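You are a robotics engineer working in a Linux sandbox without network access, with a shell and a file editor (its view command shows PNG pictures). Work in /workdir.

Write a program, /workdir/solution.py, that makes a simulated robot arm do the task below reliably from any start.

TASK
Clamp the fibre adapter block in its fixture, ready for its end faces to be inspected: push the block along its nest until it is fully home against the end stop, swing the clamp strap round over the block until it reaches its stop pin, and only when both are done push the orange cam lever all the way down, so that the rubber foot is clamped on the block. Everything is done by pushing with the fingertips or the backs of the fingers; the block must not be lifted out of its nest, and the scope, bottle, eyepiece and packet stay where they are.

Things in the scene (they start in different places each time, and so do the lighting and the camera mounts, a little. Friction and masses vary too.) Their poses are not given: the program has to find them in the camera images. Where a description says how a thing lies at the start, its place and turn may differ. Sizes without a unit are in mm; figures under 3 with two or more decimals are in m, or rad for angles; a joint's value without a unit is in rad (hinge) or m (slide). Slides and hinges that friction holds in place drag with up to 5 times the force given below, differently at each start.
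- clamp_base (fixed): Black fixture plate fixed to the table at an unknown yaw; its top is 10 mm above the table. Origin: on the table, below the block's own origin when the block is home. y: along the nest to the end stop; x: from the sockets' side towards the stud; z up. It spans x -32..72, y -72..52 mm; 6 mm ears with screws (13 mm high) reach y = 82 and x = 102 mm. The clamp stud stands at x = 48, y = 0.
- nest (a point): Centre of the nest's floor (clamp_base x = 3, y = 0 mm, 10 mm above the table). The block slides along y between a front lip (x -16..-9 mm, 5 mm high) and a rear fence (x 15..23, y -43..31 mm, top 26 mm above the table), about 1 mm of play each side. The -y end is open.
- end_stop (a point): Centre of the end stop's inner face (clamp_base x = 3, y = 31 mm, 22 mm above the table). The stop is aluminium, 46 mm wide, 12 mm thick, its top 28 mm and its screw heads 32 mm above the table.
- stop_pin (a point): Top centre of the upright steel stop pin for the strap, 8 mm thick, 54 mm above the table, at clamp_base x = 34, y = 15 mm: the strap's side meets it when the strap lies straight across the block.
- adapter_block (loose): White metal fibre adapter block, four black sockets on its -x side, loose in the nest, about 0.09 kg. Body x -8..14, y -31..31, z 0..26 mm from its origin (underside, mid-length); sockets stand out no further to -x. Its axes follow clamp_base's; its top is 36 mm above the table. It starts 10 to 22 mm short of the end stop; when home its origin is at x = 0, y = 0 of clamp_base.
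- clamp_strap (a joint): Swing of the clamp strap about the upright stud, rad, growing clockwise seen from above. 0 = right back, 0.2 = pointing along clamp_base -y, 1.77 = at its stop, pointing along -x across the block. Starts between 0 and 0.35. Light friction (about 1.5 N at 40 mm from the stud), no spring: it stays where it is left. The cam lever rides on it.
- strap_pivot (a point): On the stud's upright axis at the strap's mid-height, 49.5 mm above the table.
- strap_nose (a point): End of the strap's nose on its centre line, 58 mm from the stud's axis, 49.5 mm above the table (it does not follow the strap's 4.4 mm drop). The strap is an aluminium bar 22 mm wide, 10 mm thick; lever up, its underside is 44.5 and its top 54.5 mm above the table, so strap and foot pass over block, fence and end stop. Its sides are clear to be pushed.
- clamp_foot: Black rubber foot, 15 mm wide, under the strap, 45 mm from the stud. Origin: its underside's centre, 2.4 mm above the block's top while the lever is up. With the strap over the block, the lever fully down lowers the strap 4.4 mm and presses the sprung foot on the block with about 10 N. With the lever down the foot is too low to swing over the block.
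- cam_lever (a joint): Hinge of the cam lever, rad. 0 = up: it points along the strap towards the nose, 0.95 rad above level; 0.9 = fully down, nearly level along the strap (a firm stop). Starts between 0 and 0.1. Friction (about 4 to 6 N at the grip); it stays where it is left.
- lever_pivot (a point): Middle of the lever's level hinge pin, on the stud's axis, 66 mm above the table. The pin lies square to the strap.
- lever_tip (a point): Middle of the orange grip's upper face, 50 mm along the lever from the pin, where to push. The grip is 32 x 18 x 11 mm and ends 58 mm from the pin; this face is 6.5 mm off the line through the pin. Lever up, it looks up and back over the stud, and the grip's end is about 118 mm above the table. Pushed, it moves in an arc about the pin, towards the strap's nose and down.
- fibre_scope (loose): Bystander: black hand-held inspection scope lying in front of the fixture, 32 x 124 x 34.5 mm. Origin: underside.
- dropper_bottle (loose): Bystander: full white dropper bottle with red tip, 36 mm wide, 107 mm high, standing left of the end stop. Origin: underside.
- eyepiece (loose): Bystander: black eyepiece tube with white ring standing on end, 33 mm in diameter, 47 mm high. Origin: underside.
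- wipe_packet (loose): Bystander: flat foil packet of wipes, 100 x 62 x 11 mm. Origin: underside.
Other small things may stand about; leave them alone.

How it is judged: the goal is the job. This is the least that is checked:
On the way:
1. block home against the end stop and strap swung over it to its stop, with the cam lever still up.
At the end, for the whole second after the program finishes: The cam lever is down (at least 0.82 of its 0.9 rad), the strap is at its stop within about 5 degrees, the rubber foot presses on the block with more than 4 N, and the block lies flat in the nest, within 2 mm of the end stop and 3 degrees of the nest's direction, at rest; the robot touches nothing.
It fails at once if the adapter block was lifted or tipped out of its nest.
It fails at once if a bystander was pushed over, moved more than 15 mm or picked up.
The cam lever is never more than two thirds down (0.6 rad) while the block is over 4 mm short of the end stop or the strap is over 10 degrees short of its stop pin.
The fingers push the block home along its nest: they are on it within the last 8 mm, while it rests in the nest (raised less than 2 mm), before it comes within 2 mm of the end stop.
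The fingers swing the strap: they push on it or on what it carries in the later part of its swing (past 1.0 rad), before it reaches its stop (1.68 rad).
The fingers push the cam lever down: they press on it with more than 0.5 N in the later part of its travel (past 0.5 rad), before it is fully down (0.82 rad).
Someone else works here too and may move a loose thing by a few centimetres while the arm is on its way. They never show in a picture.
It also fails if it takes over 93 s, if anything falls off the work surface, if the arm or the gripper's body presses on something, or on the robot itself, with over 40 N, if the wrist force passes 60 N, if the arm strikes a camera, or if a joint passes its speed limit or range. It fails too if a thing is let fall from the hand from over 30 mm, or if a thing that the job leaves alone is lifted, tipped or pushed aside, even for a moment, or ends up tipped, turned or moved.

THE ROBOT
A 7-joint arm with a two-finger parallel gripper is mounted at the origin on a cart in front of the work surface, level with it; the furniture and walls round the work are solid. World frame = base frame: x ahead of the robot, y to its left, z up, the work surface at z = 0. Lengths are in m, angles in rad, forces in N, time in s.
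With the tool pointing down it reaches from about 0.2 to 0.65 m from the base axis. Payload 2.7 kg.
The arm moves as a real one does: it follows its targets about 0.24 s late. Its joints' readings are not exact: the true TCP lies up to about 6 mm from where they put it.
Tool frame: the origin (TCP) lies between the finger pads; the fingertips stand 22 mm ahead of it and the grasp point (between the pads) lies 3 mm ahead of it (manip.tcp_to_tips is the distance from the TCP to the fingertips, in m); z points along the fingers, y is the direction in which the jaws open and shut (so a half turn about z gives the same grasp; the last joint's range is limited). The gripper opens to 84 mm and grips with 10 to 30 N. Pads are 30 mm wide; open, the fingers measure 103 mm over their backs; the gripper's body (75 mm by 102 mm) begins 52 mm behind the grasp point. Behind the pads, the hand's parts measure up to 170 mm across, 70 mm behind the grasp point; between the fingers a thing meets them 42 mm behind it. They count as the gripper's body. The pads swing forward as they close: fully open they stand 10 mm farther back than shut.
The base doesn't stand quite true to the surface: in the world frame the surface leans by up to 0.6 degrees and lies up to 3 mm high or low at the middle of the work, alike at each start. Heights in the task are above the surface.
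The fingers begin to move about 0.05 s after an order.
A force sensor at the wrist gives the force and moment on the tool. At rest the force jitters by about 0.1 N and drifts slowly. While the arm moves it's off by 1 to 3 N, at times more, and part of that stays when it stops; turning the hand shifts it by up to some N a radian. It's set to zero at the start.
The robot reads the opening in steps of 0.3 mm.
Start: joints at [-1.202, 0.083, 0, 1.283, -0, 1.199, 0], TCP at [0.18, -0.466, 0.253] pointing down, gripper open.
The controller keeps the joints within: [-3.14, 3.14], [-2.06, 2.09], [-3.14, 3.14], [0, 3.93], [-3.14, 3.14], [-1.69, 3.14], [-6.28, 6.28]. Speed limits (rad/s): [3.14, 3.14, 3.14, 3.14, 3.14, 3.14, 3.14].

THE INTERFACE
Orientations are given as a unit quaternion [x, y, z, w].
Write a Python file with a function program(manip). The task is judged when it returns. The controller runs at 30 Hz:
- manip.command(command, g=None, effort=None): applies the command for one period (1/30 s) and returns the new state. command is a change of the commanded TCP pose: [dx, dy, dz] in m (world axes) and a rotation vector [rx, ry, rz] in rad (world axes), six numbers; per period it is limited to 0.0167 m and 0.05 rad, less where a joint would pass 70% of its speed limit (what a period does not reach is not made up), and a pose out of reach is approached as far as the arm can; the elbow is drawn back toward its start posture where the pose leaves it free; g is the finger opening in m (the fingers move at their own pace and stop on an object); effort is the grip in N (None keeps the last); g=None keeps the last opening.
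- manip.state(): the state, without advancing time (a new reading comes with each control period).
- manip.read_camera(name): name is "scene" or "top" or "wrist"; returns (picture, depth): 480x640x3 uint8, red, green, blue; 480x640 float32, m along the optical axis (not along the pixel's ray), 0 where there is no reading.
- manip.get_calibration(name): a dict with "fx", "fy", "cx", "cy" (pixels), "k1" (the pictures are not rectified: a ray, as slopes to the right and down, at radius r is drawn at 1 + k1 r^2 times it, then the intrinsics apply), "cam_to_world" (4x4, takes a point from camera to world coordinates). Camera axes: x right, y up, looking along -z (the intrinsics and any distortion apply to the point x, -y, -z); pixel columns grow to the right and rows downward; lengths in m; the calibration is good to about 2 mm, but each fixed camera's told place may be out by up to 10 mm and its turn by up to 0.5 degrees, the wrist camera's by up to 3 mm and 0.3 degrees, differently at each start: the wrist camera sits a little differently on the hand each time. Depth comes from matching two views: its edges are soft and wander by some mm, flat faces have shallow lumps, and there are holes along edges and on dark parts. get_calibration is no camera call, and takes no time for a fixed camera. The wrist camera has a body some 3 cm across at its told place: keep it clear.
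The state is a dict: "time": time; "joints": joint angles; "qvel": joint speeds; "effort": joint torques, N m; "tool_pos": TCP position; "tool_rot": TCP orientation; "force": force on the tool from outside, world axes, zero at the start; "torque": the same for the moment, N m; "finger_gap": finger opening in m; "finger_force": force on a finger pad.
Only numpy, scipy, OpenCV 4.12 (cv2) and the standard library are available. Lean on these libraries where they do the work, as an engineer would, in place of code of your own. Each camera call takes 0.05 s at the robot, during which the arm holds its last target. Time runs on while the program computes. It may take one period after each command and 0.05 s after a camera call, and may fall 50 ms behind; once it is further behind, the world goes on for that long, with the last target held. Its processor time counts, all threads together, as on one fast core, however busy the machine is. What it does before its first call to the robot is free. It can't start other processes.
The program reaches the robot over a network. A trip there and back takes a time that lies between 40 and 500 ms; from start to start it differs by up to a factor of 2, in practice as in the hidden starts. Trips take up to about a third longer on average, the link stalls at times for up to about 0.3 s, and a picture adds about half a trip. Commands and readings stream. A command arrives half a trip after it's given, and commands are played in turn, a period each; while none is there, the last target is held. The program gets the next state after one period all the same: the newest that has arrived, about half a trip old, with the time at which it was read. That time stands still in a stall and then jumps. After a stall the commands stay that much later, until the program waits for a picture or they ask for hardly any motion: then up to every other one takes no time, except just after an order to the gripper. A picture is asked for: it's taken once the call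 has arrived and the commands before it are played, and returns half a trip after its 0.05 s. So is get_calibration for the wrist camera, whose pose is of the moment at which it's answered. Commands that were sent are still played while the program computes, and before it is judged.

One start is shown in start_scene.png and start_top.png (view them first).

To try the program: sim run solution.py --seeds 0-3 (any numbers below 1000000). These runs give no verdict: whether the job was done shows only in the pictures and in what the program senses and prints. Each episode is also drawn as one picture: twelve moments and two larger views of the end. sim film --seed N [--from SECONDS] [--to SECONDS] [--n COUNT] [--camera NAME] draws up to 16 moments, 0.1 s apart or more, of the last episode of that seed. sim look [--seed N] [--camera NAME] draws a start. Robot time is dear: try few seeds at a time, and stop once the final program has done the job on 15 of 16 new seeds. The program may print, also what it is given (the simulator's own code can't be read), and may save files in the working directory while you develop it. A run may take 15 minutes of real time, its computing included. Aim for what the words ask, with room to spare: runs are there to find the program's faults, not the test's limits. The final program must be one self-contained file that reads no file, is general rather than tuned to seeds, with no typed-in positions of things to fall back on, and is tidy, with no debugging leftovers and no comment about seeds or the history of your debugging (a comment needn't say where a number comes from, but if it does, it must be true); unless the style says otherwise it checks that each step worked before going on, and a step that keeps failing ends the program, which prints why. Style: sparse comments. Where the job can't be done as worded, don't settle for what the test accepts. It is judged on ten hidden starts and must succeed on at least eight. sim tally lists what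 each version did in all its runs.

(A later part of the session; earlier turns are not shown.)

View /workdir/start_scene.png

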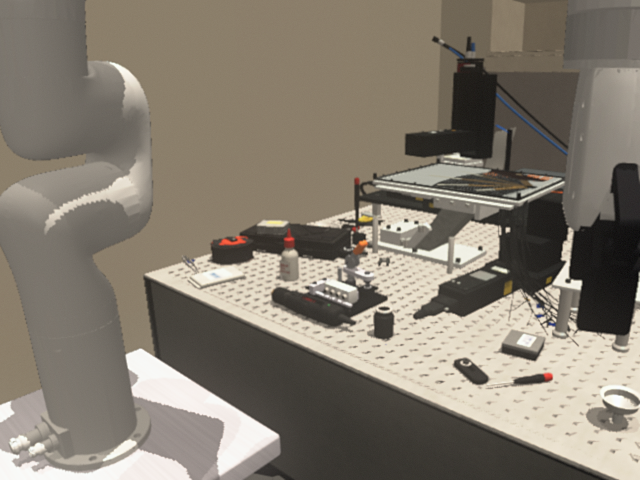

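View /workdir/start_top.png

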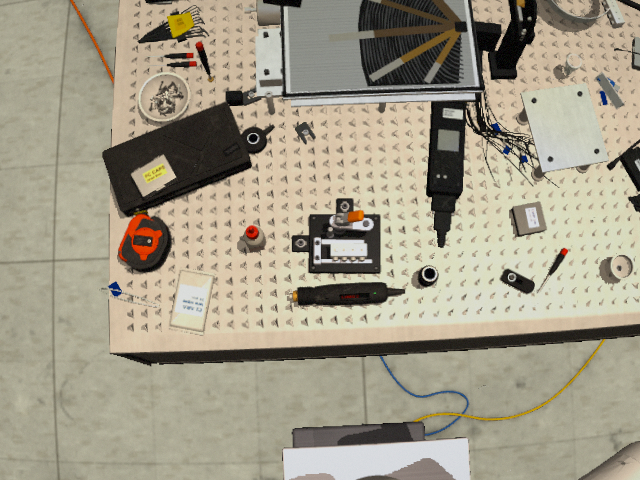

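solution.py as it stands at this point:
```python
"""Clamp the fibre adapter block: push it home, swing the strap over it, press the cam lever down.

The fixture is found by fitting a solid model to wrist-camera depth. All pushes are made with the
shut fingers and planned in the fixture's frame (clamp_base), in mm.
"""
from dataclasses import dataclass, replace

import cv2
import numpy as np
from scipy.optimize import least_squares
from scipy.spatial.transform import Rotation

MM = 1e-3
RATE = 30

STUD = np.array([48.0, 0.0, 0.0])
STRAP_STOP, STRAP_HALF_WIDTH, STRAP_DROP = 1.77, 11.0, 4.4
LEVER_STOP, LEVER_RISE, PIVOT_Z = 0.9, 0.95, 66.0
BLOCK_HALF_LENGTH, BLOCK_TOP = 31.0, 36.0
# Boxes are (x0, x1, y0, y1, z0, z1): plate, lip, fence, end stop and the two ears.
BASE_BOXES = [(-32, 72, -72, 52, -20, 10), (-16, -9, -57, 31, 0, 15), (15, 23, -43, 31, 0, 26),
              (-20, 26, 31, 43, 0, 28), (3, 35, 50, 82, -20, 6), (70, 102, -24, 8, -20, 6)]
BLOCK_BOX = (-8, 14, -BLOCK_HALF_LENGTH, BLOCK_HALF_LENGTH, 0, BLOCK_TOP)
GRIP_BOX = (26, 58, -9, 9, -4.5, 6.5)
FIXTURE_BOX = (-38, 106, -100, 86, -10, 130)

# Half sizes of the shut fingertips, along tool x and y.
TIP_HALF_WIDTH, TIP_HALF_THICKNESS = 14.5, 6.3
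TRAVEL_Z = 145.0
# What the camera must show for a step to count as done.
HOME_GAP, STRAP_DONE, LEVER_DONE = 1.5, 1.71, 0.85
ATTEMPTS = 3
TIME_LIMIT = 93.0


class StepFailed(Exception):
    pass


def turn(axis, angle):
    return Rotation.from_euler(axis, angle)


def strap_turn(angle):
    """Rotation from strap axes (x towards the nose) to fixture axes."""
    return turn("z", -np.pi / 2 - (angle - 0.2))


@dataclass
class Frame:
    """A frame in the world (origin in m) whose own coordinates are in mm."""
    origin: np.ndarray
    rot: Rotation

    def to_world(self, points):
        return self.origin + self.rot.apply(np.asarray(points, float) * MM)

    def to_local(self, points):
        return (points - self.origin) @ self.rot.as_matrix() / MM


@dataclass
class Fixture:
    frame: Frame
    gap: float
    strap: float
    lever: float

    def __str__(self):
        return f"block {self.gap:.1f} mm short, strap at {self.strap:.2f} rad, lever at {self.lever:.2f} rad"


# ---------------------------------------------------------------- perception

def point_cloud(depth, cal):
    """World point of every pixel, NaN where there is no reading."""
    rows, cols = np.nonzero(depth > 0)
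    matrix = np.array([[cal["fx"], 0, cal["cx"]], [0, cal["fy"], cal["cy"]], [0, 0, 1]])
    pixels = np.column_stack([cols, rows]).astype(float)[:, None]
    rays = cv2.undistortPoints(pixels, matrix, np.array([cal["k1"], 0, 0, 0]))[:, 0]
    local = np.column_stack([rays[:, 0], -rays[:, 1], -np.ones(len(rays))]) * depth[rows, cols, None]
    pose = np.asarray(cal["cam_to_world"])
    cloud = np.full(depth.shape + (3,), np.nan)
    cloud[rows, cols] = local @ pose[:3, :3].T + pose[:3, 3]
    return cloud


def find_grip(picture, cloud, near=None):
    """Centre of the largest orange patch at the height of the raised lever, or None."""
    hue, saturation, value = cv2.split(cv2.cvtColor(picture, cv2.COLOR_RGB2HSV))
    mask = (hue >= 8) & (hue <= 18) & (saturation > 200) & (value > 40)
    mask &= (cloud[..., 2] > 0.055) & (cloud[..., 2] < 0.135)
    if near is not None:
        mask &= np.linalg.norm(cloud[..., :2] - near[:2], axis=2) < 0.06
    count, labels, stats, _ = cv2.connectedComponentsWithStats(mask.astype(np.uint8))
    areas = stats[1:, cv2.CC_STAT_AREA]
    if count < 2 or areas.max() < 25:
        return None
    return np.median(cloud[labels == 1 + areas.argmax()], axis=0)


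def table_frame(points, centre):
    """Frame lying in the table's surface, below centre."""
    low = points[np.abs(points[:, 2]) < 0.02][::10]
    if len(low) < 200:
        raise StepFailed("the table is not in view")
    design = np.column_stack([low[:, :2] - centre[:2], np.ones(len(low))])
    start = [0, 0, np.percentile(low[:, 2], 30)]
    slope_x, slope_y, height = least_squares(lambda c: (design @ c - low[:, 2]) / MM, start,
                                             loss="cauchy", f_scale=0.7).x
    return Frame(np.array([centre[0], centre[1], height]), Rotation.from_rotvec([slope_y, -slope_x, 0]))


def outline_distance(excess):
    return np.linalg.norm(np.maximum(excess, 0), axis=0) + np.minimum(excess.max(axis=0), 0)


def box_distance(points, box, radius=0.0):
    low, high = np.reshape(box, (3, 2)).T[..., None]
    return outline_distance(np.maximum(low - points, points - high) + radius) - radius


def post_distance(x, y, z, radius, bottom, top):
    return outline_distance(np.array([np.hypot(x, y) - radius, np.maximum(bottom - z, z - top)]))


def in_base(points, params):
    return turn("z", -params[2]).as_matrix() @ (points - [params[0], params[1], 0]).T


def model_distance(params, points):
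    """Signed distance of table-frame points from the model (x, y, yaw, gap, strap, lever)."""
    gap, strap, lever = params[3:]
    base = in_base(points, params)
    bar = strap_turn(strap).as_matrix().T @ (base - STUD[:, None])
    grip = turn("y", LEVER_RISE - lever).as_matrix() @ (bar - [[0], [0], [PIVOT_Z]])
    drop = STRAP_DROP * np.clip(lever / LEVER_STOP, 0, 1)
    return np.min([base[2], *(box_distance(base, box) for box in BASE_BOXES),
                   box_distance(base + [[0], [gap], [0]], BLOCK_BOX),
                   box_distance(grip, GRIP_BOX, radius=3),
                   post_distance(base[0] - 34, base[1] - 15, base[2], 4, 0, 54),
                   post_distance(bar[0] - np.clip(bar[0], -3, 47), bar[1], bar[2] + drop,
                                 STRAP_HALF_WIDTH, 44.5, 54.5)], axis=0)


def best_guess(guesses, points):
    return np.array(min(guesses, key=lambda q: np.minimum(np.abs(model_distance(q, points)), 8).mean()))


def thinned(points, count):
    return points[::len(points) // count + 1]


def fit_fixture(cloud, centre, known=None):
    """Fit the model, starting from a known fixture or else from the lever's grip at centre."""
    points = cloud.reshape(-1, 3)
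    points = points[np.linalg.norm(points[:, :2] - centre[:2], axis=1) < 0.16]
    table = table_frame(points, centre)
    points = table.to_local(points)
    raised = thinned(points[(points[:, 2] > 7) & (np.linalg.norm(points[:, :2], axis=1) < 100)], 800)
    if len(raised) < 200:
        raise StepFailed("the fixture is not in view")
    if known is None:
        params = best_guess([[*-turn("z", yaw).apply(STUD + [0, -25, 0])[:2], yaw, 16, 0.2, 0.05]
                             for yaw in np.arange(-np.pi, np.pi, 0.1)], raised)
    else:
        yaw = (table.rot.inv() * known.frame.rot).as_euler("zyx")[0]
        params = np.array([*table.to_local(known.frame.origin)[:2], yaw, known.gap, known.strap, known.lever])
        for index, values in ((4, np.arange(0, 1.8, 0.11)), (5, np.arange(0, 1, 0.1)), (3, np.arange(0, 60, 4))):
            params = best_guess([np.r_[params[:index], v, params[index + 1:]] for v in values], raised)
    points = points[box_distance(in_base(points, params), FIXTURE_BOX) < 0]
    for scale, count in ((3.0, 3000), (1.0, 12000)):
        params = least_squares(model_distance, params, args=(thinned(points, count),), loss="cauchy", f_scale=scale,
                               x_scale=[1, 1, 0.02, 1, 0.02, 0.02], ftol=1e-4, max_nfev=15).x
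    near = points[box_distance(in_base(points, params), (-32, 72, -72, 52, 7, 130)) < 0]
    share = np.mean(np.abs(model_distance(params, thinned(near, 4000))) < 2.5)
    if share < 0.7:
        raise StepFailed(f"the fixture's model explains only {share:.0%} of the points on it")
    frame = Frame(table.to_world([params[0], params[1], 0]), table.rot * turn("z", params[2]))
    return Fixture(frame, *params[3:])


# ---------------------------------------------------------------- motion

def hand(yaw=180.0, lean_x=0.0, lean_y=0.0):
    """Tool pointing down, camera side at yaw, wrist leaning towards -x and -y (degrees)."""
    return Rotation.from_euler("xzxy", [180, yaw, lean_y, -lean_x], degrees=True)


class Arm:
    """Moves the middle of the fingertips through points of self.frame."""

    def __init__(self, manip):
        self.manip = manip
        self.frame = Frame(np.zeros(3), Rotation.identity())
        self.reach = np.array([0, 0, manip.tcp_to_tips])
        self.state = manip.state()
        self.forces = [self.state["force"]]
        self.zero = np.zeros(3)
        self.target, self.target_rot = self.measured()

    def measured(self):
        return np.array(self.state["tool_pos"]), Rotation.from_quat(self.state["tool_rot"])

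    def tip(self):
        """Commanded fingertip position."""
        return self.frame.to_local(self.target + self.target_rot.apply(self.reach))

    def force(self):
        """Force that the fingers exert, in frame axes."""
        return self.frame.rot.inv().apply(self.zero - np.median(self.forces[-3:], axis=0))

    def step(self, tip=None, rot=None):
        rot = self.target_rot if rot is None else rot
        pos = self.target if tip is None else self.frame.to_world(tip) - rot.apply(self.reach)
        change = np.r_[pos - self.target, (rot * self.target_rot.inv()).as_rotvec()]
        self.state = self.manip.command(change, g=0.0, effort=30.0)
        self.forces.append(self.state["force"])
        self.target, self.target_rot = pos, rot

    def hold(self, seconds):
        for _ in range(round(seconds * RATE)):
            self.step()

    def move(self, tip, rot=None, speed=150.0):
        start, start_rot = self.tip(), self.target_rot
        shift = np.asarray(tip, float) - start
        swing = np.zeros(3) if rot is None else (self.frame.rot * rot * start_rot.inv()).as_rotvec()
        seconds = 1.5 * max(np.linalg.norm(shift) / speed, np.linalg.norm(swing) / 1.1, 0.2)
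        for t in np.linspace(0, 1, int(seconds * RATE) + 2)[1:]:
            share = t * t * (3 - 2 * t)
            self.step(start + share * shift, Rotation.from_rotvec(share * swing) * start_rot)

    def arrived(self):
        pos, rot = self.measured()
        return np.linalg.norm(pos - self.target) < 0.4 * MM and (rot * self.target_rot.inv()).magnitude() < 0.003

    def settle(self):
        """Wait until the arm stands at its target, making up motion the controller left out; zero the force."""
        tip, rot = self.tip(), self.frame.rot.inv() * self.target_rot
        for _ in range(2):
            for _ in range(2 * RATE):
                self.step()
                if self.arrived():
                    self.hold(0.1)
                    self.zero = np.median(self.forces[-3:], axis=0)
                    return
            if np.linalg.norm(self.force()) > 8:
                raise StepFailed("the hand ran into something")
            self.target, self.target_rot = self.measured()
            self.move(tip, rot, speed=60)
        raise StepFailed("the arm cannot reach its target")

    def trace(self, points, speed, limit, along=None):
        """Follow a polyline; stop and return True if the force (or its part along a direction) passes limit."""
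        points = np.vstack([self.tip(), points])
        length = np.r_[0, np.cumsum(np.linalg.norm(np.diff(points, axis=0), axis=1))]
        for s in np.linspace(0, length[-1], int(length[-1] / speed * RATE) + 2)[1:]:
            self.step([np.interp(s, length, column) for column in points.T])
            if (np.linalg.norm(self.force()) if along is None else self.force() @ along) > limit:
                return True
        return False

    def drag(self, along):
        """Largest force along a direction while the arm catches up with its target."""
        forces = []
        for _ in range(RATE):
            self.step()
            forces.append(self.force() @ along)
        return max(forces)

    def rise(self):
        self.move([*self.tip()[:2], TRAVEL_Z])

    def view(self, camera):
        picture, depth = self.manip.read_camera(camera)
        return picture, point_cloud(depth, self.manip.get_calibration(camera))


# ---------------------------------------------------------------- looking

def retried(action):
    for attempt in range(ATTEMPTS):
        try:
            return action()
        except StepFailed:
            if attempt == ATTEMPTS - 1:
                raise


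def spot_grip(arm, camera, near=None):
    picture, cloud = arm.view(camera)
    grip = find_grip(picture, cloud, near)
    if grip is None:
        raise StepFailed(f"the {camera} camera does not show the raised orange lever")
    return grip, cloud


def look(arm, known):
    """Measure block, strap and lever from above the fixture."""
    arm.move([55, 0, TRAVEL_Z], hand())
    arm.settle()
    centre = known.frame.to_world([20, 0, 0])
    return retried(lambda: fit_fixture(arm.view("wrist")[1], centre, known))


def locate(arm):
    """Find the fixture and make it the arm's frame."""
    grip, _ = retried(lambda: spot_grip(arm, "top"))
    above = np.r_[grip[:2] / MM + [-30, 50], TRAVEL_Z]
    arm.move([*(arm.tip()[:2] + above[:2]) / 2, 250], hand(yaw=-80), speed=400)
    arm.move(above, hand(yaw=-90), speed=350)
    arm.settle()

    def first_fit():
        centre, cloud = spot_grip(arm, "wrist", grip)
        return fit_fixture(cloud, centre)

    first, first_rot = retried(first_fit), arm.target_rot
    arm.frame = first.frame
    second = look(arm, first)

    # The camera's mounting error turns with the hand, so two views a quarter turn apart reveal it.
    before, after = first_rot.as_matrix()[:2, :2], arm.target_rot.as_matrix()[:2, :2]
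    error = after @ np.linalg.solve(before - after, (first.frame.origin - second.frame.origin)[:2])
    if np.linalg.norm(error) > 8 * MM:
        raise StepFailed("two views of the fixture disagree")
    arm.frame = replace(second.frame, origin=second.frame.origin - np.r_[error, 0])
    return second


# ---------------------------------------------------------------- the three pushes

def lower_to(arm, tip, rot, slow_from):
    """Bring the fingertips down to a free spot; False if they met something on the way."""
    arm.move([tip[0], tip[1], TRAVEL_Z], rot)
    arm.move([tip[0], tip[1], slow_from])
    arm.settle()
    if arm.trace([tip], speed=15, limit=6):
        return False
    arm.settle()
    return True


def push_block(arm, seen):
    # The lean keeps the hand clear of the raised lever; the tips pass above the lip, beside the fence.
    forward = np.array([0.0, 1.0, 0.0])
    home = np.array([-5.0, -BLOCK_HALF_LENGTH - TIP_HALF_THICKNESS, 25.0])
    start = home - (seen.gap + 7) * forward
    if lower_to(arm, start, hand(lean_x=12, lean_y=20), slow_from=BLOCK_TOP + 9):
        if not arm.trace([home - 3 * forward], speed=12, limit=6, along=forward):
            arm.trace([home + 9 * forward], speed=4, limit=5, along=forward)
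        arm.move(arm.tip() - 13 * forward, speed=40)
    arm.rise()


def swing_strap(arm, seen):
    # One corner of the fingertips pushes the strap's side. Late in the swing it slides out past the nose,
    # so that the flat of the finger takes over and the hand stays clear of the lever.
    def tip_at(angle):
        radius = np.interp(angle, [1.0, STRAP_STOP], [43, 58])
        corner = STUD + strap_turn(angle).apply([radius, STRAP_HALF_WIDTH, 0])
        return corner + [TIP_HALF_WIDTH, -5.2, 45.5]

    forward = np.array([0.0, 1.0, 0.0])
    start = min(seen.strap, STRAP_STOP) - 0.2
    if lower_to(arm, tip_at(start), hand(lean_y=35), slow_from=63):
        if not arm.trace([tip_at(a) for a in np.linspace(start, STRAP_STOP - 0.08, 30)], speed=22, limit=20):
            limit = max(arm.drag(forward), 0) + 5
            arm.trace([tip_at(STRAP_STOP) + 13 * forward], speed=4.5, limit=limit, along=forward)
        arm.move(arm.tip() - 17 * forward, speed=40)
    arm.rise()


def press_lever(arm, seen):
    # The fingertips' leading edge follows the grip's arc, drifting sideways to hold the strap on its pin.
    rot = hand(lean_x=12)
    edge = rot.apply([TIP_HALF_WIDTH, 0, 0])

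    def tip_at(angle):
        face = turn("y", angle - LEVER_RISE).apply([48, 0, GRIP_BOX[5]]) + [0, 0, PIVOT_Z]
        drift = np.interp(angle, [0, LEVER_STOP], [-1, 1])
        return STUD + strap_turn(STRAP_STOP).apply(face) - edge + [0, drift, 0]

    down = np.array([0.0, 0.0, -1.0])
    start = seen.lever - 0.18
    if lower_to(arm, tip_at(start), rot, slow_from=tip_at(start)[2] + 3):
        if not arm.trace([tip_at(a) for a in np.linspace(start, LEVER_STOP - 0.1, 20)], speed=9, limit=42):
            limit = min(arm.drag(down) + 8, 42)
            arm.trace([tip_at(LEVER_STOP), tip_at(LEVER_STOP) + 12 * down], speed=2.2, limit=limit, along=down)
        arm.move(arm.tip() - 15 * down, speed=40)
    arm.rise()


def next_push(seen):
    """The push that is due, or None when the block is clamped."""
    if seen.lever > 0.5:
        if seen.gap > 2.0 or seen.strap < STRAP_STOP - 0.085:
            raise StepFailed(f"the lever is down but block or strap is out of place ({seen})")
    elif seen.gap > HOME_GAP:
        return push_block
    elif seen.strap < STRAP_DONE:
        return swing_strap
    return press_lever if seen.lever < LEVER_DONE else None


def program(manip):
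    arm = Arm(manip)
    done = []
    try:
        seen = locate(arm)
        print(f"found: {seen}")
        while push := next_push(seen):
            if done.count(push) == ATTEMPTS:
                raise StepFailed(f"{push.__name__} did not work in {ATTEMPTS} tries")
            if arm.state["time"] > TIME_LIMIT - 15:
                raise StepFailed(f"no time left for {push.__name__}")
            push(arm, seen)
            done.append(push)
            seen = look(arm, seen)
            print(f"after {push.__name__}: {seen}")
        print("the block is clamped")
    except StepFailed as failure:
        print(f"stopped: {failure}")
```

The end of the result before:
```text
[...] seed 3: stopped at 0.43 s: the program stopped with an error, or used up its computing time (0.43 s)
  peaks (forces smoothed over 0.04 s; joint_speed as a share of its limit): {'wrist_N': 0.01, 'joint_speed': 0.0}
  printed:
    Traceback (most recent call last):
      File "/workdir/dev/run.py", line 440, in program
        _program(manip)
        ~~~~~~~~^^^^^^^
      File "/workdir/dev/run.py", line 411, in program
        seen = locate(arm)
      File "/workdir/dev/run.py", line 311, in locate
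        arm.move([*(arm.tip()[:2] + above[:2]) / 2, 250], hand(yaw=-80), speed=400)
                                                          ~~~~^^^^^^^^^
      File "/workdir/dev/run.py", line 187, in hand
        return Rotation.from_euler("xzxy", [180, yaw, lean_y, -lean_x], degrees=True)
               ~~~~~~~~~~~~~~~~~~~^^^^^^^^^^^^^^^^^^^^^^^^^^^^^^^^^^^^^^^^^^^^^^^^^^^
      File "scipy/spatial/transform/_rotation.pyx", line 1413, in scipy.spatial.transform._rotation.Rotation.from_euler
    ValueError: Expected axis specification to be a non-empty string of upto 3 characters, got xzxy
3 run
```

```bash
cd /workdir; python3 - <<'E'
s=open('solution.py').read()
s=s.replace('''Rotation.from_euler("xzxy", [180, yaw, lean_y, -lean_x], degrees=True)''','''Rotation.from_euler("zxy", [yaw, lean_y, -lean_x], degrees=True) * turn("x", np.pi)''')
open('solution.py','w').write(s)
from solution import *
import pickle,glob
print(hand(lean_x=12,lean_y=20).as_matrix().round(2))
for f in glob.glob('dev/c[01]*pkl'):
    d=pickle.load(open(f,'rb')); (im,de),cal=d['top']; P=point_cloud(de,cal).reshape(-1,3)
    print([np.percentile(P[(P[:,2]>z)&(P[:,0]>.62)&(P[:,1]>-.25)&(P[:,1]<.2),0],.5).round(3) for z in (.1,.17,.21)])
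E
cat solution.py dev/hook.py > dev/run.py; sim run dev/run.py --seeds 1-2
```

```text
[[-0.98 -0.07  0.2 ]
 [ 0.    0.94  0.34]
 [-0.21  0.33 -0.92]]
[np.float64(0.7), np.float64(0.7), np.float64(0.75)]
seed 1: ran (57.38 s, 0.82 s of it while the program computed)
  peaks (forces smoothed over 0.04 s; joint_speed as a share of its limit): {'wrist_N': 23.27, 'joint_speed': 0.43}
  printed:
    found: block 13.7 mm short, strap at 0.05 rad, lever at 0.08 rad
       t=13.9 v=15 lim=6.0 False cmd [ -5. -58.  25.] meas [ -5.  -58.   34.1] F [ 0.2 -0.   0.4]
       t=16.2 v=12 lim=6.0 False cmd [ -5.  -40.3  25. ] meas [ -5.  -47.9  25. ] F [ 0.4  0.2 -0.1]
       t=18.1 v=4 lim=5.0 True cmd [ -5.  -32.9  25. ] meas [ -4.3 -37.2  25. ] F [ 1.1  5.3 -1.8]
    after push_block: block -0.3 mm short, strap at 0.06 rad, lever at 0.08 rad
       t=26.4 v=15 lim=6.0 False cmd [ 87.4 -41.9  45.5] meas [ 87.4 -42.   54.9] F [0.6 0.1 0.4]
       t=31.4 v=22 lim=20.0 False cmd [  7.1 -20.7  45.5] meas [ 19.8 -34.7  46.4] F [-4.9  3.2 -1.2]
       t=34.9 v=4.5 lim=9.7 True cmd [ 5.5 -9.6 45.5] meas [  7.9 -16.   46.1] F [ 2.7  9.9 -6.4]
    after swing_strap: block -0.1 mm short, strap at 1.79 rad, lever at 0.07 rad
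       t=41.6 v=15 lim=6.0 False cmd [ 44.3  -1.  114. ] meas [ 44.3  -1.  117.1] F [-0.1 -0.1  0.2]
       t=47.4 v=9 lim=42.0 False cmd [15.7  0.7 82.6] meas [18.6 -0.2 89.1] F [ 0.7  3.1 -5.2]
       t=52.3 v=2.2 lim=13.3 True cmd [14.6  1.  74. ] meas [15.4  0.1 77.2] F [  7.8   6.  -13.9]
    after press_lever: block -1.1 mm short, strap at 1.79 rad, lever at 0.90 rad
    the block is clamped
    frame [505.6  85.    2.8] [-13.2  -0.9  -0.4]
seed 2: ran (56.03 s, 0.7 s of it while the program computed)
  peaks (forces smoothed over 0.04 s; joint_speed as a share of its limit): {'wrist_N': 22.56, 'joint_speed': 0.46}
  printed:
    found: block 13.8 mm short, strap at 0.09 rad, lever at 0.09 rad
       t=13.7 v=15 lim=6.0 False cmd [ -5.  -58.1  25. ] meas [ -5.  -58.2  33.8] F [-0.1  0.2 -0.3]
       t=16.0 v=12 lim=6.0 False cmd [ -5.  -40.3  25. ] meas [ -5.  -47.7  25. ] F [-0.1 -0.  -0.6]
       t=17.9 v=4 lim=5.0 True cmd [ -5.  -32.6  25. ] meas [ -4.2 -36.9  24.9] F [ 1.5  5.5 -2.8]
    after push_block: block -0.4 mm short, strap at 0.09 rad, lever at 0.09 rad
       t=26.2 v=15 lim=6.0 False cmd [ 86.  -42.9  45.5] meas [ 86.  -42.9  54.9] F [0.3 0.4 0.4]
       t=31.1 v=22 lim=20.0 False cmd [  7.1 -20.7  45.5] meas [ 17.5 -32.4  45.7] F [-1.6  0.8  0.4]
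       t=34.3 v=4.5 lim=6.5 True cmd [  5.7 -10.9  45.5] meas [  6.7 -15.7  45.6] F [ 3.4  7.  -5.1]
    after swing_strap: block -0.7 mm short, strap at 1.79 rad, lever at 0.09 rad
       t=40.8 v=15 lim=6.0 False cmd [ 43.7  -1.  113.8] meas [ 43.7  -1.  116.8] F [ 0.  -0.1 -0. ]
       t=46.4 v=9 lim=42.0 False cmd [15.7  0.7 82.6] meas [18.7 -0.2 89.4] F [ 0.8  3.3 -4.9]
       t=51.2 v=2.2 lim=13.4 True cmd [14.6  1.  74.4] meas [15.3  0.2 77.4] F [  6.7   6.3 -13.4]
    after press_lever: block -0.6 mm short, strap at 1.79 rad, lever at 0.89 rad
    the block is clamped
    frame [508.5 151.9   2.6] [-14.3  -0.9  -0. ]
seed 1 drawn, picture: /workdir/pics/film_12_1.png
seed 2 drawn, picture: /workdir/pics/film_12_2.png
2 run
Traceback (most recent call last):
  File "<stdin>", line 9, in <module>
IndexError: index -1 is out of bounds for axis 0 with size 0
```

View /workdir/pics/film_12_1.png

```bash
cd /workdir; cat > dev/show.py <<'E'
import pickle,sys,numpy as np
np.set_printoptions(precision=1,suppress=True,linewidth=200)
D=pickle.load(open(sys.argv[1],'rb')); L=np.array(D['log']); e=D['ev']
for l in L[(L[:,0]>float(sys.argv[2]))&(L[:,0]<float(sys.argv[3]))][::int(sys.argv[4])]: print('%.1f'%l[0],l[1:4],l[4:7],l[7:10])
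E
python3 dev/show.py dev/r_506_85.pkl 16 20 8;echo; python3 dev/show.py dev/r_506_85.pkl 26 37 8; echo; python3 dev/show.py dev/r_506_85.pkl 42 54.5 8; sim film --seed 1 --from 14 --to 53 --n 16 --camera scene
```

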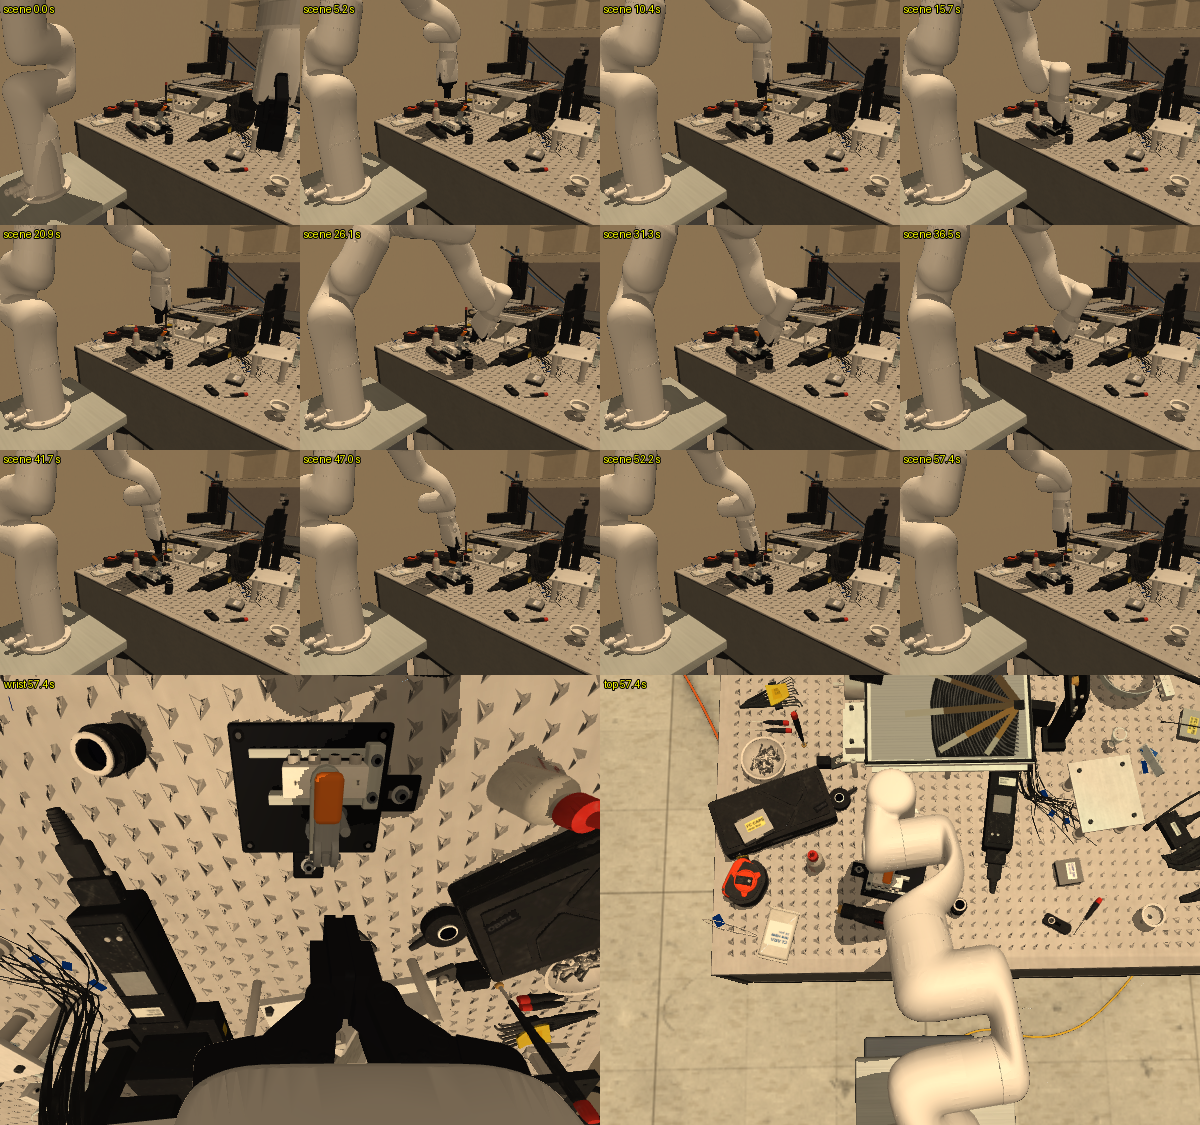

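```text
16.0 [ -5.  -43.1  25. ] [ -5.  -50.3  25. ] [-0.1  0.5 -0.1]
16.3 [ -5.  -40.2  25. ] [ -5.  -47.2  25. ] [ 0.3 -0.1 -0. ]
16.6 [ -5.  -39.1  25. ] [ -5. -44.  25.] [0.2 0.4 0.2]
16.8 [ -5.  -38.1  25. ] [ -5. -41.  25.] [-0.1  0.3  0.1]
17.1 [ -5. -37.  25.] [ -5.  -39.7  25. ] [ 0.1  0.5 -0.1]
17.4 [ -5.  -35.9  25. ] [ -5.  -38.4  25. ] [-0.2  0.5  0.4]
17.6 [ -5.  -34.9  25. ] [ -4.8 -37.6  25. ] [-0.   1.2 -0.1]
17.9 [ -5.  -33.8  25. ] [ -4.6 -37.4  25. ] [ 0.8  3.2 -1. ]
18.1 [ -5.  -33.1  25. ] [ -4.3 -37.3  25. ] [ 1.2  5.5 -1.8]
18.4 [ -5.  -41.3  25. ] [ -4.1 -37.1  25. ] [ 4.3  9.5 -5.1]
18.7 [ -5.  -45.9  26.1] [ -4.1 -37.1  25. ] [ 6.5 11.4 -6.9]
19.0 [ -5.  -45.9  47.6] [ -4.9 -39.5  25. ] [-0.1  0.4 -0. ]
19.2 [ -5.  -45.9  85. ] [ -5.  -44.6  25.6] [0.1 0.7 0.2]
19.5 [ -5.  -45.9 122.4] [ -5.1 -45.6  41.5] [-0.   0.2  0.3]
19.7 [ -5.  -45.9 143.9] [ -4.6 -45.4  71. ] [ 0.1  1.1 -0.2]

26.0 [ 87.4 -41.9  51.3] [ 87.4 -42.   60.5] [ 0.1  0.  -0.1]
26.3 [ 87.4 -41.9  47.4] [ 87.4 -42.   56.3] [-0.3 -0.1  0.3]
26.5 [ 87.4 -41.9  45.5] [ 87.4 -42.   53.2] [ 0.3 -0.   0.7]
26.8 [ 87.4 -41.9  45.5] [ 87.4 -42.   49.3] [ 0.6  0.5 -0.2]
27.1 [ 87.4 -41.9  45.5] [ 87.3 -41.9  46. ] [0.2 0.1 0.1]
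27.4 [ 84.9 -43.5  45.5] [ 87.4 -42.   45.6] [-0.  -0.1 -0.1]
27.6 [ 79.7 -46.1  45.5] [ 87.4 -41.9  45.5] [ 0.  -0.1 -0. ]
27.9 [ 74.2 -48.   45.5] [ 86.8 -42.3  45.6] [ 0.3 -0.2  0.1]
28.2 [ 68.5 -49.2  45.5] [ 82.4 -44.8  45.5] [-0.3 -0.5 -0.4]
28.4 [ 62.7 -49.6  45.5] [ 78.8 -46.3  45.9] [-5.5 -3.2  3. ]
28.7 [ 56.9 -49.2  45.5] [ 72.6 -48.2  45.9] [-5.3 -3.2  2.5]
29.0 [ 51.2 -48.1  45.5] [ 67.5 -49.1  46.1] [-6.3 -3.2  2.3]
29.2 [ 45.7 -46.2  45.5] [ 61.7 -49.4  46.2] [-6.1 -3.3  2.8]
29.5 [ 40.4 -43.7  45.5] [ 56.  -49.   46.3] [-6.8 -2.6  2.5]
29.8 [ 34.9 -42.   45.5] [ 50.8 -48.   46.4] [-7.3 -2.   1.7]
30.1 [ 29.4 -40.   45.5] [ 45.7 -46.3  46.4] [-7.7 -1.3  2.1]
30.3 [ 24.2 -37.3  45.5] [ 41.  -44.6  46.5] [-7.4 -0.4  0.8]
30.6 [ 19.4 -34.   45.5] [ 35.4 -43.2  46.7] [-7.   1.4  0.1]
30.8 [ 15.  -30.2  45.5] [ 30.  -41.3  46.5] [-4.6  3.3 -0.9]
31.1 [ 11.  -26.   45.5] [ 25.6 -38.8  46.5] [-5.5  2.5 -0.1]
31.4 [  7.5 -21.3  45.5] [ 20.6 -35.2  46.4] [-5.1  2.9 -0.6]
31.6 [  7.1 -20.7  45.5] [ 16.2 -31.3  46.4] [-4.5  3.9 -0.4]
31.9 [  7.1 -20.7  45.5] [ 12.2 -26.8  46.3] [-4.3  4.3 -1. ]
32.2 [  7.1 -20.7  45.5] [ 10.1 -24.1  46.2] [-3.9  4.4 -0.5]
32.5 [  7.1 -20.6  45.5] [  9.8 -23.7  46.2] [-4.1  4.4 -0.5]
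32.7 [  6.9 -19.4  45.5] [  9.8 -23.6  46.2] [-4.   4.5 -0.7]
33.0 [  6.8 -18.2  45.5] [  9.8 -23.6  46.2] [-4.1  4.6 -0.8]
33.2 [  6.6 -17.   45.5] [  9.6 -23.   46.2] [-3.8  4.8 -1.1]
33.5 [  6.4 -15.8  45.5] [  9.3 -21.7  46.1] [-2.6  5.1 -1.5]
33.8 [  6.2 -14.6  45.5] [  9.  -20.6  46.1] [-1.9  5.3 -1.9]
34.1 [  6.  -13.5  45.5] [  8.6 -19.3  46.1] [-1.3  5.9 -2.5]
34.3 [  5.9 -12.3  45.5] [  8.4 -18.2  46.1] [-0.1  6.5 -3.6]
34.6 [  5.7 -11.1  45.5] [  8.  -16.9  46.1] [ 0.8  7.2 -4.8]
34.8 [ 5.5 -9.9 45.5] [  7.8 -16.1  46.1] [ 2.3  8.6 -5.7]
35.1 [  5.5 -13.3  45.5] [  7.9 -15.7  46.1] [ 4.1 11.6 -7.6]
35.4 [  5.5 -22.9  45.5] [  7.9 -15.4  46.1] [  6.6  15.2 -10.2]
35.6 [  5.5 -26.6  46.8] [  7.9 -15.8  46.1] [ 5.7 14.1 -9.3]
35.9 [  5.5 -26.6  71.3] [  5.8 -18.5  45.7] [ 0.7 -0.6 -0.5]
36.2 [  5.5 -26.6 110. ] [  5.5 -24.9  45.7] [ 0.5 -0.1  0. ]
36.5 [  5.5 -26.6 140.2] [  5.2 -26.3  57.8] [-0.9  0.7 -0.4]
36.7 [  8.9 -24.8 145. ] [  5.7 -26.4  89.7] [ 1.3  0.1 -0.2]
37.0 [ 28.7 -14.1 145. ] [  6.  -26.5 122.9] [ 1.  -0.2 -0.2]

42.0 [ 44.3  -1.  114. ] [ 44.3  -1.  116.4] [ 0.2 -0.1  0.2]
42.3 [ 44.3  -1.  114. ] [ 44.2  -1.1 114.4] [0.1 0.1 0.1]
42.6 [ 43.4  -1.  113.7] [ 44.2  -1.  114. ] [-0.1  0.   0.1]
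42.8 [ 41.3  -1.  112.7] [ 44.2  -1.  114.1] [-0.   0.1  0.2]
43.1 [ 39.1  -1.  111.6] [ 43.9  -1.  113.9] [-0.1  0.4  0.1]
43.4 [ 37.   -0.9 110.4] [ 42.   -1.  113.1] [ 0.2 -0.   0.1]
43.6 [ 35.   -0.8 109.1] [ 40.   -1.  112.1] [-0.   0.1  0.1]
43.9 [ 33.1  -0.7 107.7] [ 37.7  -0.9 110.8] [-0.1  0.1  0.3]
44.2 [ 31.2  -0.6 106.2] [ 36.4  -0.8 110.2] [-2.3  0.3 -0.7]
44.4 [ 29.4  -0.5 104.7] [ 35.2  -0.8 109.5] [-4.1  0.4 -0.7]
44.7 [ 27.7  -0.3 103. ] [ 33.4  -0.8 108.2] [-4.   0.5 -1. ]
44.9 [ 26.1  -0.2 101.3] [ 31.8  -0.7 106.9] [-3.4  1.  -1.2]
45.2 [24.5 -0.1 99.4] [ 29.8  -0.6 105.1] [-3.1  0.9 -2.3]
45.5 [23.1 -0.  97.6] [ 28.2  -0.6 103.5] [-2.6  1.4 -2.9]
45.8 [21.7  0.1 95.6] [ 26.5  -0.5 101.6] [-2.  2. -3.]
46.0 [20.4  0.2 93.6] [24.9 -0.5 99.7] [-1.5  2.  -3.7]
46.3 [19.3  0.3 91.5] [23.5 -0.4 97.8] [-0.9  2.1 -4. ]
46.6 [18.2  0.4 89.3] [22.1 -0.3 95.6] [-0.2  2.2 -4.4]
46.8 [17.3  0.5 87.1] [20.9 -0.3 93.7] [-0.3  2.7 -4.3]
47.1 [16.4  0.6 84.9] [19.7 -0.2 91.3] [ 0.5  2.5 -4.6]
47.4 [15.7  0.7 82.6] [18.6 -0.2 89.1] [ 0.7  3.1 -5.2]
47.6 [15.7  0.7 82.6] [17.7 -0.2 86.8] [ 0.9  3.3 -5.1]
47.9 [15.7  0.7 82.6] [16.8 -0.2 84.5] [ 1.1  3.2 -5.3]
48.2 [15.7  0.7 82.6] [16.6 -0.1 83.8] [ 1.   3.4 -5. ]
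48.4 [15.7  0.7 82.5] [16.6 -0.1 83.7] [ 1.   3.1 -5.1]
48.7 [15.5  0.8 81.9] [16.6 -0.1 83.7] [ 1.   3.3 -5. ]
49.0 [15.4  0.8 81.3] [16.5 -0.1 83.5] [ 1.1  3.3 -5.1]
49.2 [15.3  0.8 80.8] [16.4 -0.1 83. ] [ 1.   3.5 -5.1]
49.5 [15.1  0.9 80.2] [16.2 -0.1 82.4] [ 1.3  3.5 -4.8]
49.7 [15.   0.9 79.6] [16.  -0.1 81.9] [ 1.2  3.8 -5. ]
50.0 [14.8  0.9 79.1] [15.9 -0.1 81.3] [ 1.3  3.7 -5.1]
50.3 [14.7  0.9 78.5] [15.7 -0.  80.7] [ 1.5  3.9 -5. ]
50.6 [14.6  1.  77.9] [15.6 -0.1 80.1] [ 1.6  3.8 -5.3]
50.8 [14.6  1.  77.3] [15.5 -0.1 79.5] [ 1.6  3.9 -5.2]
51.1 [14.6  1.  76.7] [15.4 -0.  79. ] [ 1.5  3.8 -5.3]
51.3 [14.6  1.  76.2] [15.2 -0.1 78.3] [ 1.8  3.7 -5. ]
51.6 [14.6  1.  75.6] [15.2 -0.  77.8] [ 2.7  4.  -6.4]
51.9 [14.6  1.  75. ] [15.3  0.1 77.6] [ 4.5  4.8 -9.4]
52.2 [14.6  1.  74.4] [15.4  0.1 77.3] [  6.7   5.4 -12.2]
52.4 [14.6  1.  75.3] [15.4  0.2 77.2] [  8.6   6.1 -15.2]
52.7 [14.6  1.  84.7] [15.4  0.3 77. ] [ 10.7   6.9 -17.8]
52.9 [14.6  1.  91.2] [15.3  0.1 77.3] [  7.7   5.7 -12.7]
53.2 [ 14.6   1.  124.3] [14.6  0.9 83.8] [-0.1  0.   0.5]
53.5 [ 15.2   0.9 145. ] [14.3  0.8 92. ] [ 0.5 -0.   0. ]
53.7 [ 45.9   0.2 145. ] [ 14.7   0.9 117.6] [-1.1 -1.4  0.2]
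54.0 [ 55.  -0. 145.] [ 16.8   1.  140.8] [ 0.2  0.1 -0.3]
54.3 [ 55.  -0. 145.] [ 38.2  -0.  144.9] [ 0.7 -0.6 -0.9]
picture: /workdir/pics/part_1_1.png
```

```bash
cd /workdir; sim run dev/run.py --seeds 4-9 | grep -v "v=15"
```

```text
seed 4: ran (57.37 s, 0.85 s of it while the program computed)
  peaks (forces smoothed over 0.04 s; joint_speed as a share of its limit): {'wrist_N': 21.89, 'joint_speed': 0.42}
  printed:
    found: block 18.7 mm short, strap at 0.16 rad, lever at 0.06 rad
       t=16.7 v=12 lim=6.0 False cmd [ -5.  -40.3  25. ] meas [ -4.9 -48.   25. ] F [-0.1  0.3 -0.1]
       t=18.3 v=4 lim=5.0 True cmd [ -5.  -34.2  25. ] meas [ -4.1 -38.7  25.3] F [ 0.5  5.1 -1.8]
    after push_block: block -0.3 mm short, strap at 0.17 rad, lever at 0.06 rad
       t=31.4 v=22 lim=20.0 False cmd [  7.1 -20.7  45.5] meas [ 18.8 -33.7  46.4] F [-5.2  3.5  0. ]
       t=35.0 v=4.5 lim=9.7 True cmd [ 5.4 -9.2 45.5] meas [  7.8 -16.2  46.2] F [ 2.5  9.8 -5.6]
    after swing_strap: block -0.3 mm short, strap at 1.78 rad, lever at 0.06 rad
       t=47.6 v=9 lim=42.0 False cmd [15.7  0.7 82.6] meas [19.4 -0.2 89.9] F [-1.6  2.5 -3.5]
       t=52.2 v=2.2 lim=12.5 True cmd [14.6  1.  74.8] meas [16.4  0.  78.6] F [  4.    4.9 -12.5]
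    after press_lever: block -0.0 mm short, strap at 1.78 rad, lever at 0.90 rad
    the block is clamped
    frame [492.7  30.1   1.4] [-14.3  -0.9  -0.4]
seed 5: ran (54.49 s, 0.89 s of it while the program computed)
  peaks (forces smoothed over 0.04 s; joint_speed as a share of its limit): {'wrist_N': 20.19, 'joint_speed': 0.43}
  printed:
    found: block 17.9 mm short, strap at 0.23 rad, lever at 0.09 rad
       t=15.8 v=12 lim=6.0 False cmd [ -5.  -40.3  25. ] meas [ -5.  -47.9  25. ] F [-0.2  0.5  0.4]
       t=17.3 v=4 lim=5.0 True cmd [ -5.  -34.6  25. ] meas [ -4.2 -38.9  25.2] F [ 1.   5.2 -1.9]
    after push_block: block 0.9 mm short, strap at 0.23 rad, lever at 0.09 rad
       t=30.0 v=22 lim=20.0 False cmd [  7.1 -20.7  45.5] meas [ 17.2 -32.1  46.4] F [-5.3  3.3 -0.7]
       t=33.4 v=4.5 lim=9.2 True cmd [  5.5 -10.1  45.5] meas [  7.8 -15.7  46.1] F [ 2.   9.6 -5.7]
    after swing_strap: block 0.4 mm short, strap at 1.78 rad, lever at 0.09 rad
       t=45.2 v=9 lim=42.0 False cmd [15.7  0.7 82.6] meas [18.8 -0.3 88.6] F [-1.6  2.8 -4.3]
       t=49.6 v=2.2 lim=12.7 True cmd [14.6  1.  75.1] meas [16.3 -0.1 78.7] F [  4.3   6.  -12.8]
    after press_lever: block 0.2 mm short, strap at 1.77 rad, lever at 0.90 rad
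    the block is clamped
    frame [493.1 124.3   1. ] [-7.6 -0.8 -0.1]
seed 6: ran (58.73 s, 0.87 s of it while the program computed)
  peaks (forces smoothed over 0.04 s; joint_speed as a share of its limit): {'wrist_N': 24.67, 'joint_speed': 0.38}
  printed:
    found: block 14.9 mm short, strap at 0.25 rad, lever at 0.06 rad
       t=16.5 v=12 lim=6.0 False cmd [ -5.  -40.3  25. ] meas [ -5.  -49.8  25. ] F [-0.3  0.   0.3]
       t=18.7 v=4 lim=5.0 True cmd [ -5.  -31.7  25. ] meas [ -4.5 -37.1  25. ] F [ 1.1  5.7 -0.8]
    after push_block: block -0.4 mm short, strap at 0.26 rad, lever at 0.06 rad
       t=31.9 v=22 lim=20.0 False cmd [  7.1 -20.7  45.5] meas [ 19.6 -33.7  47.6] F [-6.4  2.6 -3.9]
       t=35.6 v=4.5 lim=9.1 True cmd [ 5.3 -8.6 45.5] meas [  8.6 -15.7  47.5] F [ 1.1  9.3 -9.1]
    after swing_strap: block -0.6 mm short, strap at 1.78 rad, lever at 0.06 rad
       t=47.9 v=9 lim=42.0 False cmd [15.7  0.7 82.6] meas [18.6 -0.2 89.9] F [ 3.1  2.1 -5.9]
       t=53.6 v=2.2 lim=14.3 True cmd [14.6  1.  72.5] meas [14.4  0.2 74.9] F [ 11.7   3.3 -14.4]
    after press_lever: block 0.2 mm short, strap at 1.78 rad, lever at 0.90 rad
    the block is clamped
    frame [509.8  49.6   5.4] [-4.3 -0.9 -0.3]
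seed 7: ran (57.74 s, 0.93 s of it while the program computed)
  peaks (forces smoothed over 0.04 s; joint_speed as a share of its limit): {'wrist_N': 24.62, 'joint_speed': 0.45}
  printed:
    found: block 12.0 mm short, strap at -0.01 rad, lever at 0.06 rad
       t=16.6 v=12 lim=6.0 False cmd [ -5.  -40.3  25. ] meas [ -5.  -49.5  25. ] F [ 0.3 -0.1 -0.2]
       t=18.6 v=4 lim=5.0 True cmd [ -5.  -32.4  25. ] meas [ -4.5 -37.1  25. ] F [ 2.2  5.1 -2.2]
    after push_block: block 1.3 mm short, strap at -0.00 rad, lever at 0.05 rad
       t=32.4 v=22 lim=20.0 False cmd [  7.1 -20.7  45.5] meas [ 16.6 -31.6  45.8] F [-1.1  0.9  0.4]
       t=35.4 v=4.5 lim=6.5 True cmd [  5.8 -11.7  45.5] meas [  6.8 -16.1  45.7] F [ 3.7  6.9 -4.7]
    after swing_strap: block -0.1 mm short, strap at 1.79 rad, lever at 0.06 rad
       t=47.4 v=9 lim=42.0 False cmd [15.7  0.7 82.6] meas [18.7 -0.1 90.1] F [ 2.5  2.9 -5.8]
       t=52.7 v=2.2 lim=14.2 True cmd [14.6  1.  73.5] meas [14.5  0.4 76. ] F [ 10.4   6.1 -14.4]
    after press_lever: block -0.5 mm short, strap at 1.79 rad, lever at 0.91 rad
    the block is clamped
    frame [486.7 151.3   3.8] [-9.2 -1.  -0.2]
seed 8: ran (58.31 s, 0.74 s of it while the program computed)
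  peaks (forces smoothed over 0.04 s; joint_speed as a share of its limit): {'wrist_N': 25.09, 'joint_speed': 0.41}
  printed:
    found: block 19.1 mm short, strap at 0.19 rad, lever at 0.08 rad
       t=16.9 v=12 lim=6.0 False cmd [ -5.  -40.3  25. ] meas [ -5.  -48.8  25. ] F [-0.   0.3 -0. ]
       t=18.9 v=4 lim=5.0 True cmd [ -5.  -32.3  25. ] meas [ -4.4 -37.1  25. ] F [ 1.3  5.  -1.4]
    after push_block: block 0.6 mm short, strap at 0.20 rad, lever at 0.08 rad
       t=32.3 v=22 lim=20.0 False cmd [  7.1 -20.7  45.5] meas [ 20.5 -34.1  47.7] F [-7.1  2.8 -4.5]
       t=35.8 v=4.5 lim=9.3 True cmd [ 5.4 -9.5 45.5] meas [  9.2 -16.2  47.5] F [  0.8   9.5 -10.3]
    after swing_strap: block -0.8 mm short, strap at 1.78 rad, lever at 0.08 rad
       t=47.8 v=9 lim=42.0 False cmd [15.7  0.7 82.6] meas [18.3 -0.1 89. ] F [ 2.5  3.  -5.9]
       t=53.3 v=2.2 lim=14.3 True cmd [14.6  1.  72.9] meas [14.6  0.3 75.6] F [ 10.4   5.4 -14.3]
    after press_lever: block -0.6 mm short, strap at 1.77 rad, lever at 0.91 rad
    the block is clamped
    frame [509.2  79.8   4.7] [-9.6 -0.9 -0. ]
seed 9: ran (52.0 s, 0.76 s of it while the program computed)
  peaks (forces smoothed over 0.04 s; joint_speed as a share of its limit): {'wrist_N': 23.14, 'joint_speed': 0.4}
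  printed:
    found: block 10.9 mm short, strap at 0.30 rad, lever at 0.09 rad
       t=13.6 v=12 lim=6.0 False cmd [ -5.  -40.3  25. ] meas [ -5.  -46.6  25. ] F [0.1 0.2 0.5]
       t=15.5 v=4 lim=5.0 True cmd [ -5.  -32.9  25. ] meas [ -4.7 -36.8  25.1] F [1.3 5.1 0. ]
    after push_block: block 0.8 mm short, strap at 0.30 rad, lever at 0.09 rad
       t=27.6 v=22 lim=20.0 False cmd [  7.1 -20.7  45.5] meas [ 16.5 -32.1  46.3] F [-5.3  3.9 -0.1]
       t=31.3 v=4.5 lim=9.5 True cmd [ 5.4 -9.  45.5] meas [  7.  -15.5  46.2] F [ 2.5  9.6 -4.7]
    after swing_strap: block 0.5 mm short, strap at 1.78 rad, lever at 0.09 rad
       t=42.6 v=9 lim=42.0 False cmd [15.7  0.7 82.6] meas [17.9 -0.3 88.2] F [ 3.2  2.6 -6.1]
       t=47.5 v=2.2 lim=14.3 True cmd [14.6  1.  74.1] meas [14.6 -0.1 76.2] F [ 10.    3.8 -14.3]
    after press_lever: block -0.5 mm short, strap at 1.78 rad, lever at 0.90 rad
    the block is clamped
    frame [443.1  83.2   3.1] [ 9.5 -0.6 -0.1]
seed 4 drawn, picture: /workdir/pics/film_18_4.png
seed 5 drawn, picture: /workdir/pics/film_18_5.png
seed 6 drawn, picture: /workdir/pics/film_18_6.png
seed 7 drawn, picture: /workdir/pics/film_18_7.png
seed 8 drawn, picture: /workdir/pics/film_18_8.png
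seed 9 drawn, picture: /workdir/pics/film_18_9.png
6 run
```

```bash
cd /workdir; python3 dev/show.py dev/r_509_80.pkl 28.5 37 8; cat > dev/t2.py <<'E'
import sys; sys.path.insert(0,'.')
from solution import *
import pickle,glob
np.set_printoptions(precision=1,suppress=True,linewidth=200)
T=np.array([[0,.8245,.5658,.0993],[1,0,0,-.0213],[0,.5658,-.8245,-.0925],[0,0,0,1]])
for f in sorted(glob.glob('dev/r_*pkl')):
    D=pickle.load(open(f,'rb')); L=np.array(D['log']); e=D['ev'][-1]
    out=[]
    for c,im,de,cal in D['views'][1:]:
        P=point_cloud(de,dict(cal,cam_to_world=T)).reshape(-1,3)/MM
        m=(abs(P[:,0]-14)<9)&(abs(P[:,1])<18)&(P[:,2]>-18)&(P[:,2]<30); Q=P[m]
        face=np.median(Q[(abs(Q[:,1])<6)&(Q[:,2]<8),0]); Q=Q[abs(Q[:,0]-face)<2.5]
        out.append([face,np.mean(np.percentile(Q[Q[:,2]<-6,1],[3,97])),np.percentile(Q[abs(Q[:,1])<5,2],97)])
    out=np.array(out); print(f,'stop',L[e-1,6].round(1),'fz',(D['frame'][0][2]*1e3).round(1),np.median(out,0),out.std(0),out[:,2])
E
python3 dev/t2.py
```

```text
28.5 [ 79.9 -46.   45.5] [ 81.9 -45.2  45.6] [-0.1  0.1 -0.1]
28.8 [ 74.4 -48.   45.5] [ 81.9 -45.2  45.5] [-0.2  0.1 -0.2]
29.0 [ 68.7 -49.1  45.5] [ 81.5 -45.3  45.5] [-0.3 -0.  -0.3]
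29.3 [ 62.8 -49.6  45.5] [ 77.7 -46.8  45.5] [-0.2 -0.2  0. ]
29.6 [ 57.  -49.2  45.5] [ 73.2 -48.4  45.9] [-5.6 -2.6  2.1]
29.9 [ 51.3 -48.1  45.5] [ 67.6 -49.5  46.1] [-6.2 -0.3  0.8]
30.1 [ 45.7 -46.3  45.5] [ 62.1 -49.8  46.2] [-6.3 -1.8  1.5]
30.4 [ 40.5 -43.7  45.5] [ 56.8 -49.5  46.3] [-6.1 -0.5  1. ]
30.6 [ 35.  -42.   45.5] [ 51.7 -48.7  46.6] [-6.7  0.3  0.7]
30.9 [ 29.5 -40.   45.5] [ 45.9 -46.8  46.6] [-6.7  0.7  0.8]
31.1 [ 24.3 -37.3  45.5] [ 41.7 -45.2  46.6] [-7.   1.1  0.3]
31.4 [ 19.4 -34.1  45.5] [ 35.8 -43.3  46.7] [-6.2  2.9 -0.6]
31.7 [ 15.  -30.3  45.5] [ 30.3 -41.   47.3] [-6.2  2.2 -3.2]
32.0 [ 11.  -26.   45.5] [ 25.4 -37.8  47.5] [-7.4  1.4 -2.9]
32.3 [  7.5 -21.3  45.5] [ 21.  -34.5  47.7] [-7.1  2.6 -4.5]
32.5 [  7.1 -20.7  45.5] [ 16.9 -30.7  47.7] [-6.3  2.9 -4.4]
32.8 [  7.1 -20.7  45.5] [ 13.2 -26.4  47.7] [-6.8  4.3 -5.5]
33.0 [  7.1 -20.7  45.5] [ 11.4 -23.9  47.8] [-6.2  3.7 -5.3]
33.3 [  7.1 -20.6  45.5] [ 11.1 -23.5  47.8] [-6.1  3.8 -5.1]
33.6 [  6.9 -19.4  45.5] [ 11.1 -23.5  47.8] [-6.4  3.6 -5.2]
33.9 [  6.8 -18.2  45.5] [ 11.1 -23.4  47.8] [-6.4  3.8 -5.3]
34.1 [  6.6 -17.   45.5] [ 10.9 -22.9  47.8] [-5.9  4.4 -5.7]
34.4 [  6.4 -15.8  45.5] [ 10.6 -21.8  47.7] [-5.1  4.8 -6.2]
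34.7 [  6.2 -14.6  45.5] [ 10.3 -20.6  47.7] [-3.7  5.4 -6.9]
34.9 [  6.  -13.5  45.5] [ 10.1 -19.7  47.7] [-2.8  5.7 -7.8]
35.2 [  5.9 -12.3  45.5] [  9.7 -18.5  47.7] [-1.5  6.8 -8.1]
35.4 [  5.7 -11.1  45.5] [  9.5 -17.5  47.6] [-1.   7.6 -9.3]
35.7 [ 5.5 -9.9 45.5] [  9.2 -16.5  47.6] [ 0.6  9.  -9.8]
36.0 [  5.4 -12.1  45.5] [  9.1 -15.7  47.5] [  1.5  10.  -10.7]
36.2 [  5.4 -21.7  45.5] [  9.1 -15.3  47.5] [  3.1  12.6 -12.4]
36.5 [  5.4 -26.5  45.8] [  9.  -15.5  47.6] [  3.2  12.4 -11.8]
36.8 [  5.4 -26.5  67. ] [  6.5 -17.6  46.5] [-1.7  0.6 -1.3]
dev/r_443_83.pkl stop 76.2 fz 3.1 [15.3  1.  15.4] [0.  0.1 0.2] [15.5 15.7 15.4 15.4 15.2]
dev/r_487_151.pkl stop 76.0 fz 3.8 [15.4 -1.3 15.1] [0.  0.1 0.1] [15.  15.3 15.  15.2 15.1]
dev/r_493_124.pkl stop 78.7 fz 1.0 [16.3  0.1 17.7] [0.  0.6 0.3] [17.2 18.  17.9 17.5 17.7]
dev/r_493_30.pkl stop 78.6 fz 1.4 [14.9 -0.4 17.8] [0.1 0.5 0.2] [17.3 17.9 17.8 17.9 17.7]
dev/r_506_85.pkl stop 77.2 fz 2.8 [13.7 -2.3 15.9] [0.1 0.1 0.1] [15.8 15.7 16.  15.9 15.9]
dev/r_508_152.pkl stop 77.4 fz 2.6 [12.6 -0.2 16. ] [0.1 0.1 0.2] [15.7 16.  16.  16.  15.6]
dev/r_509_80.pkl stop 75.6 fz 4.7 [14.8 -1.5 15.2] [0.1 0.1 0.3] [15.1 15.4 14.5 15.3 15.2]
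dev/r_510_50.pkl stop 74.9 fz 5.4 [15.9  0.5 13.7] [0.  0.1 0.3] [14.1 13.7 13.1 13.7 13.8]
```

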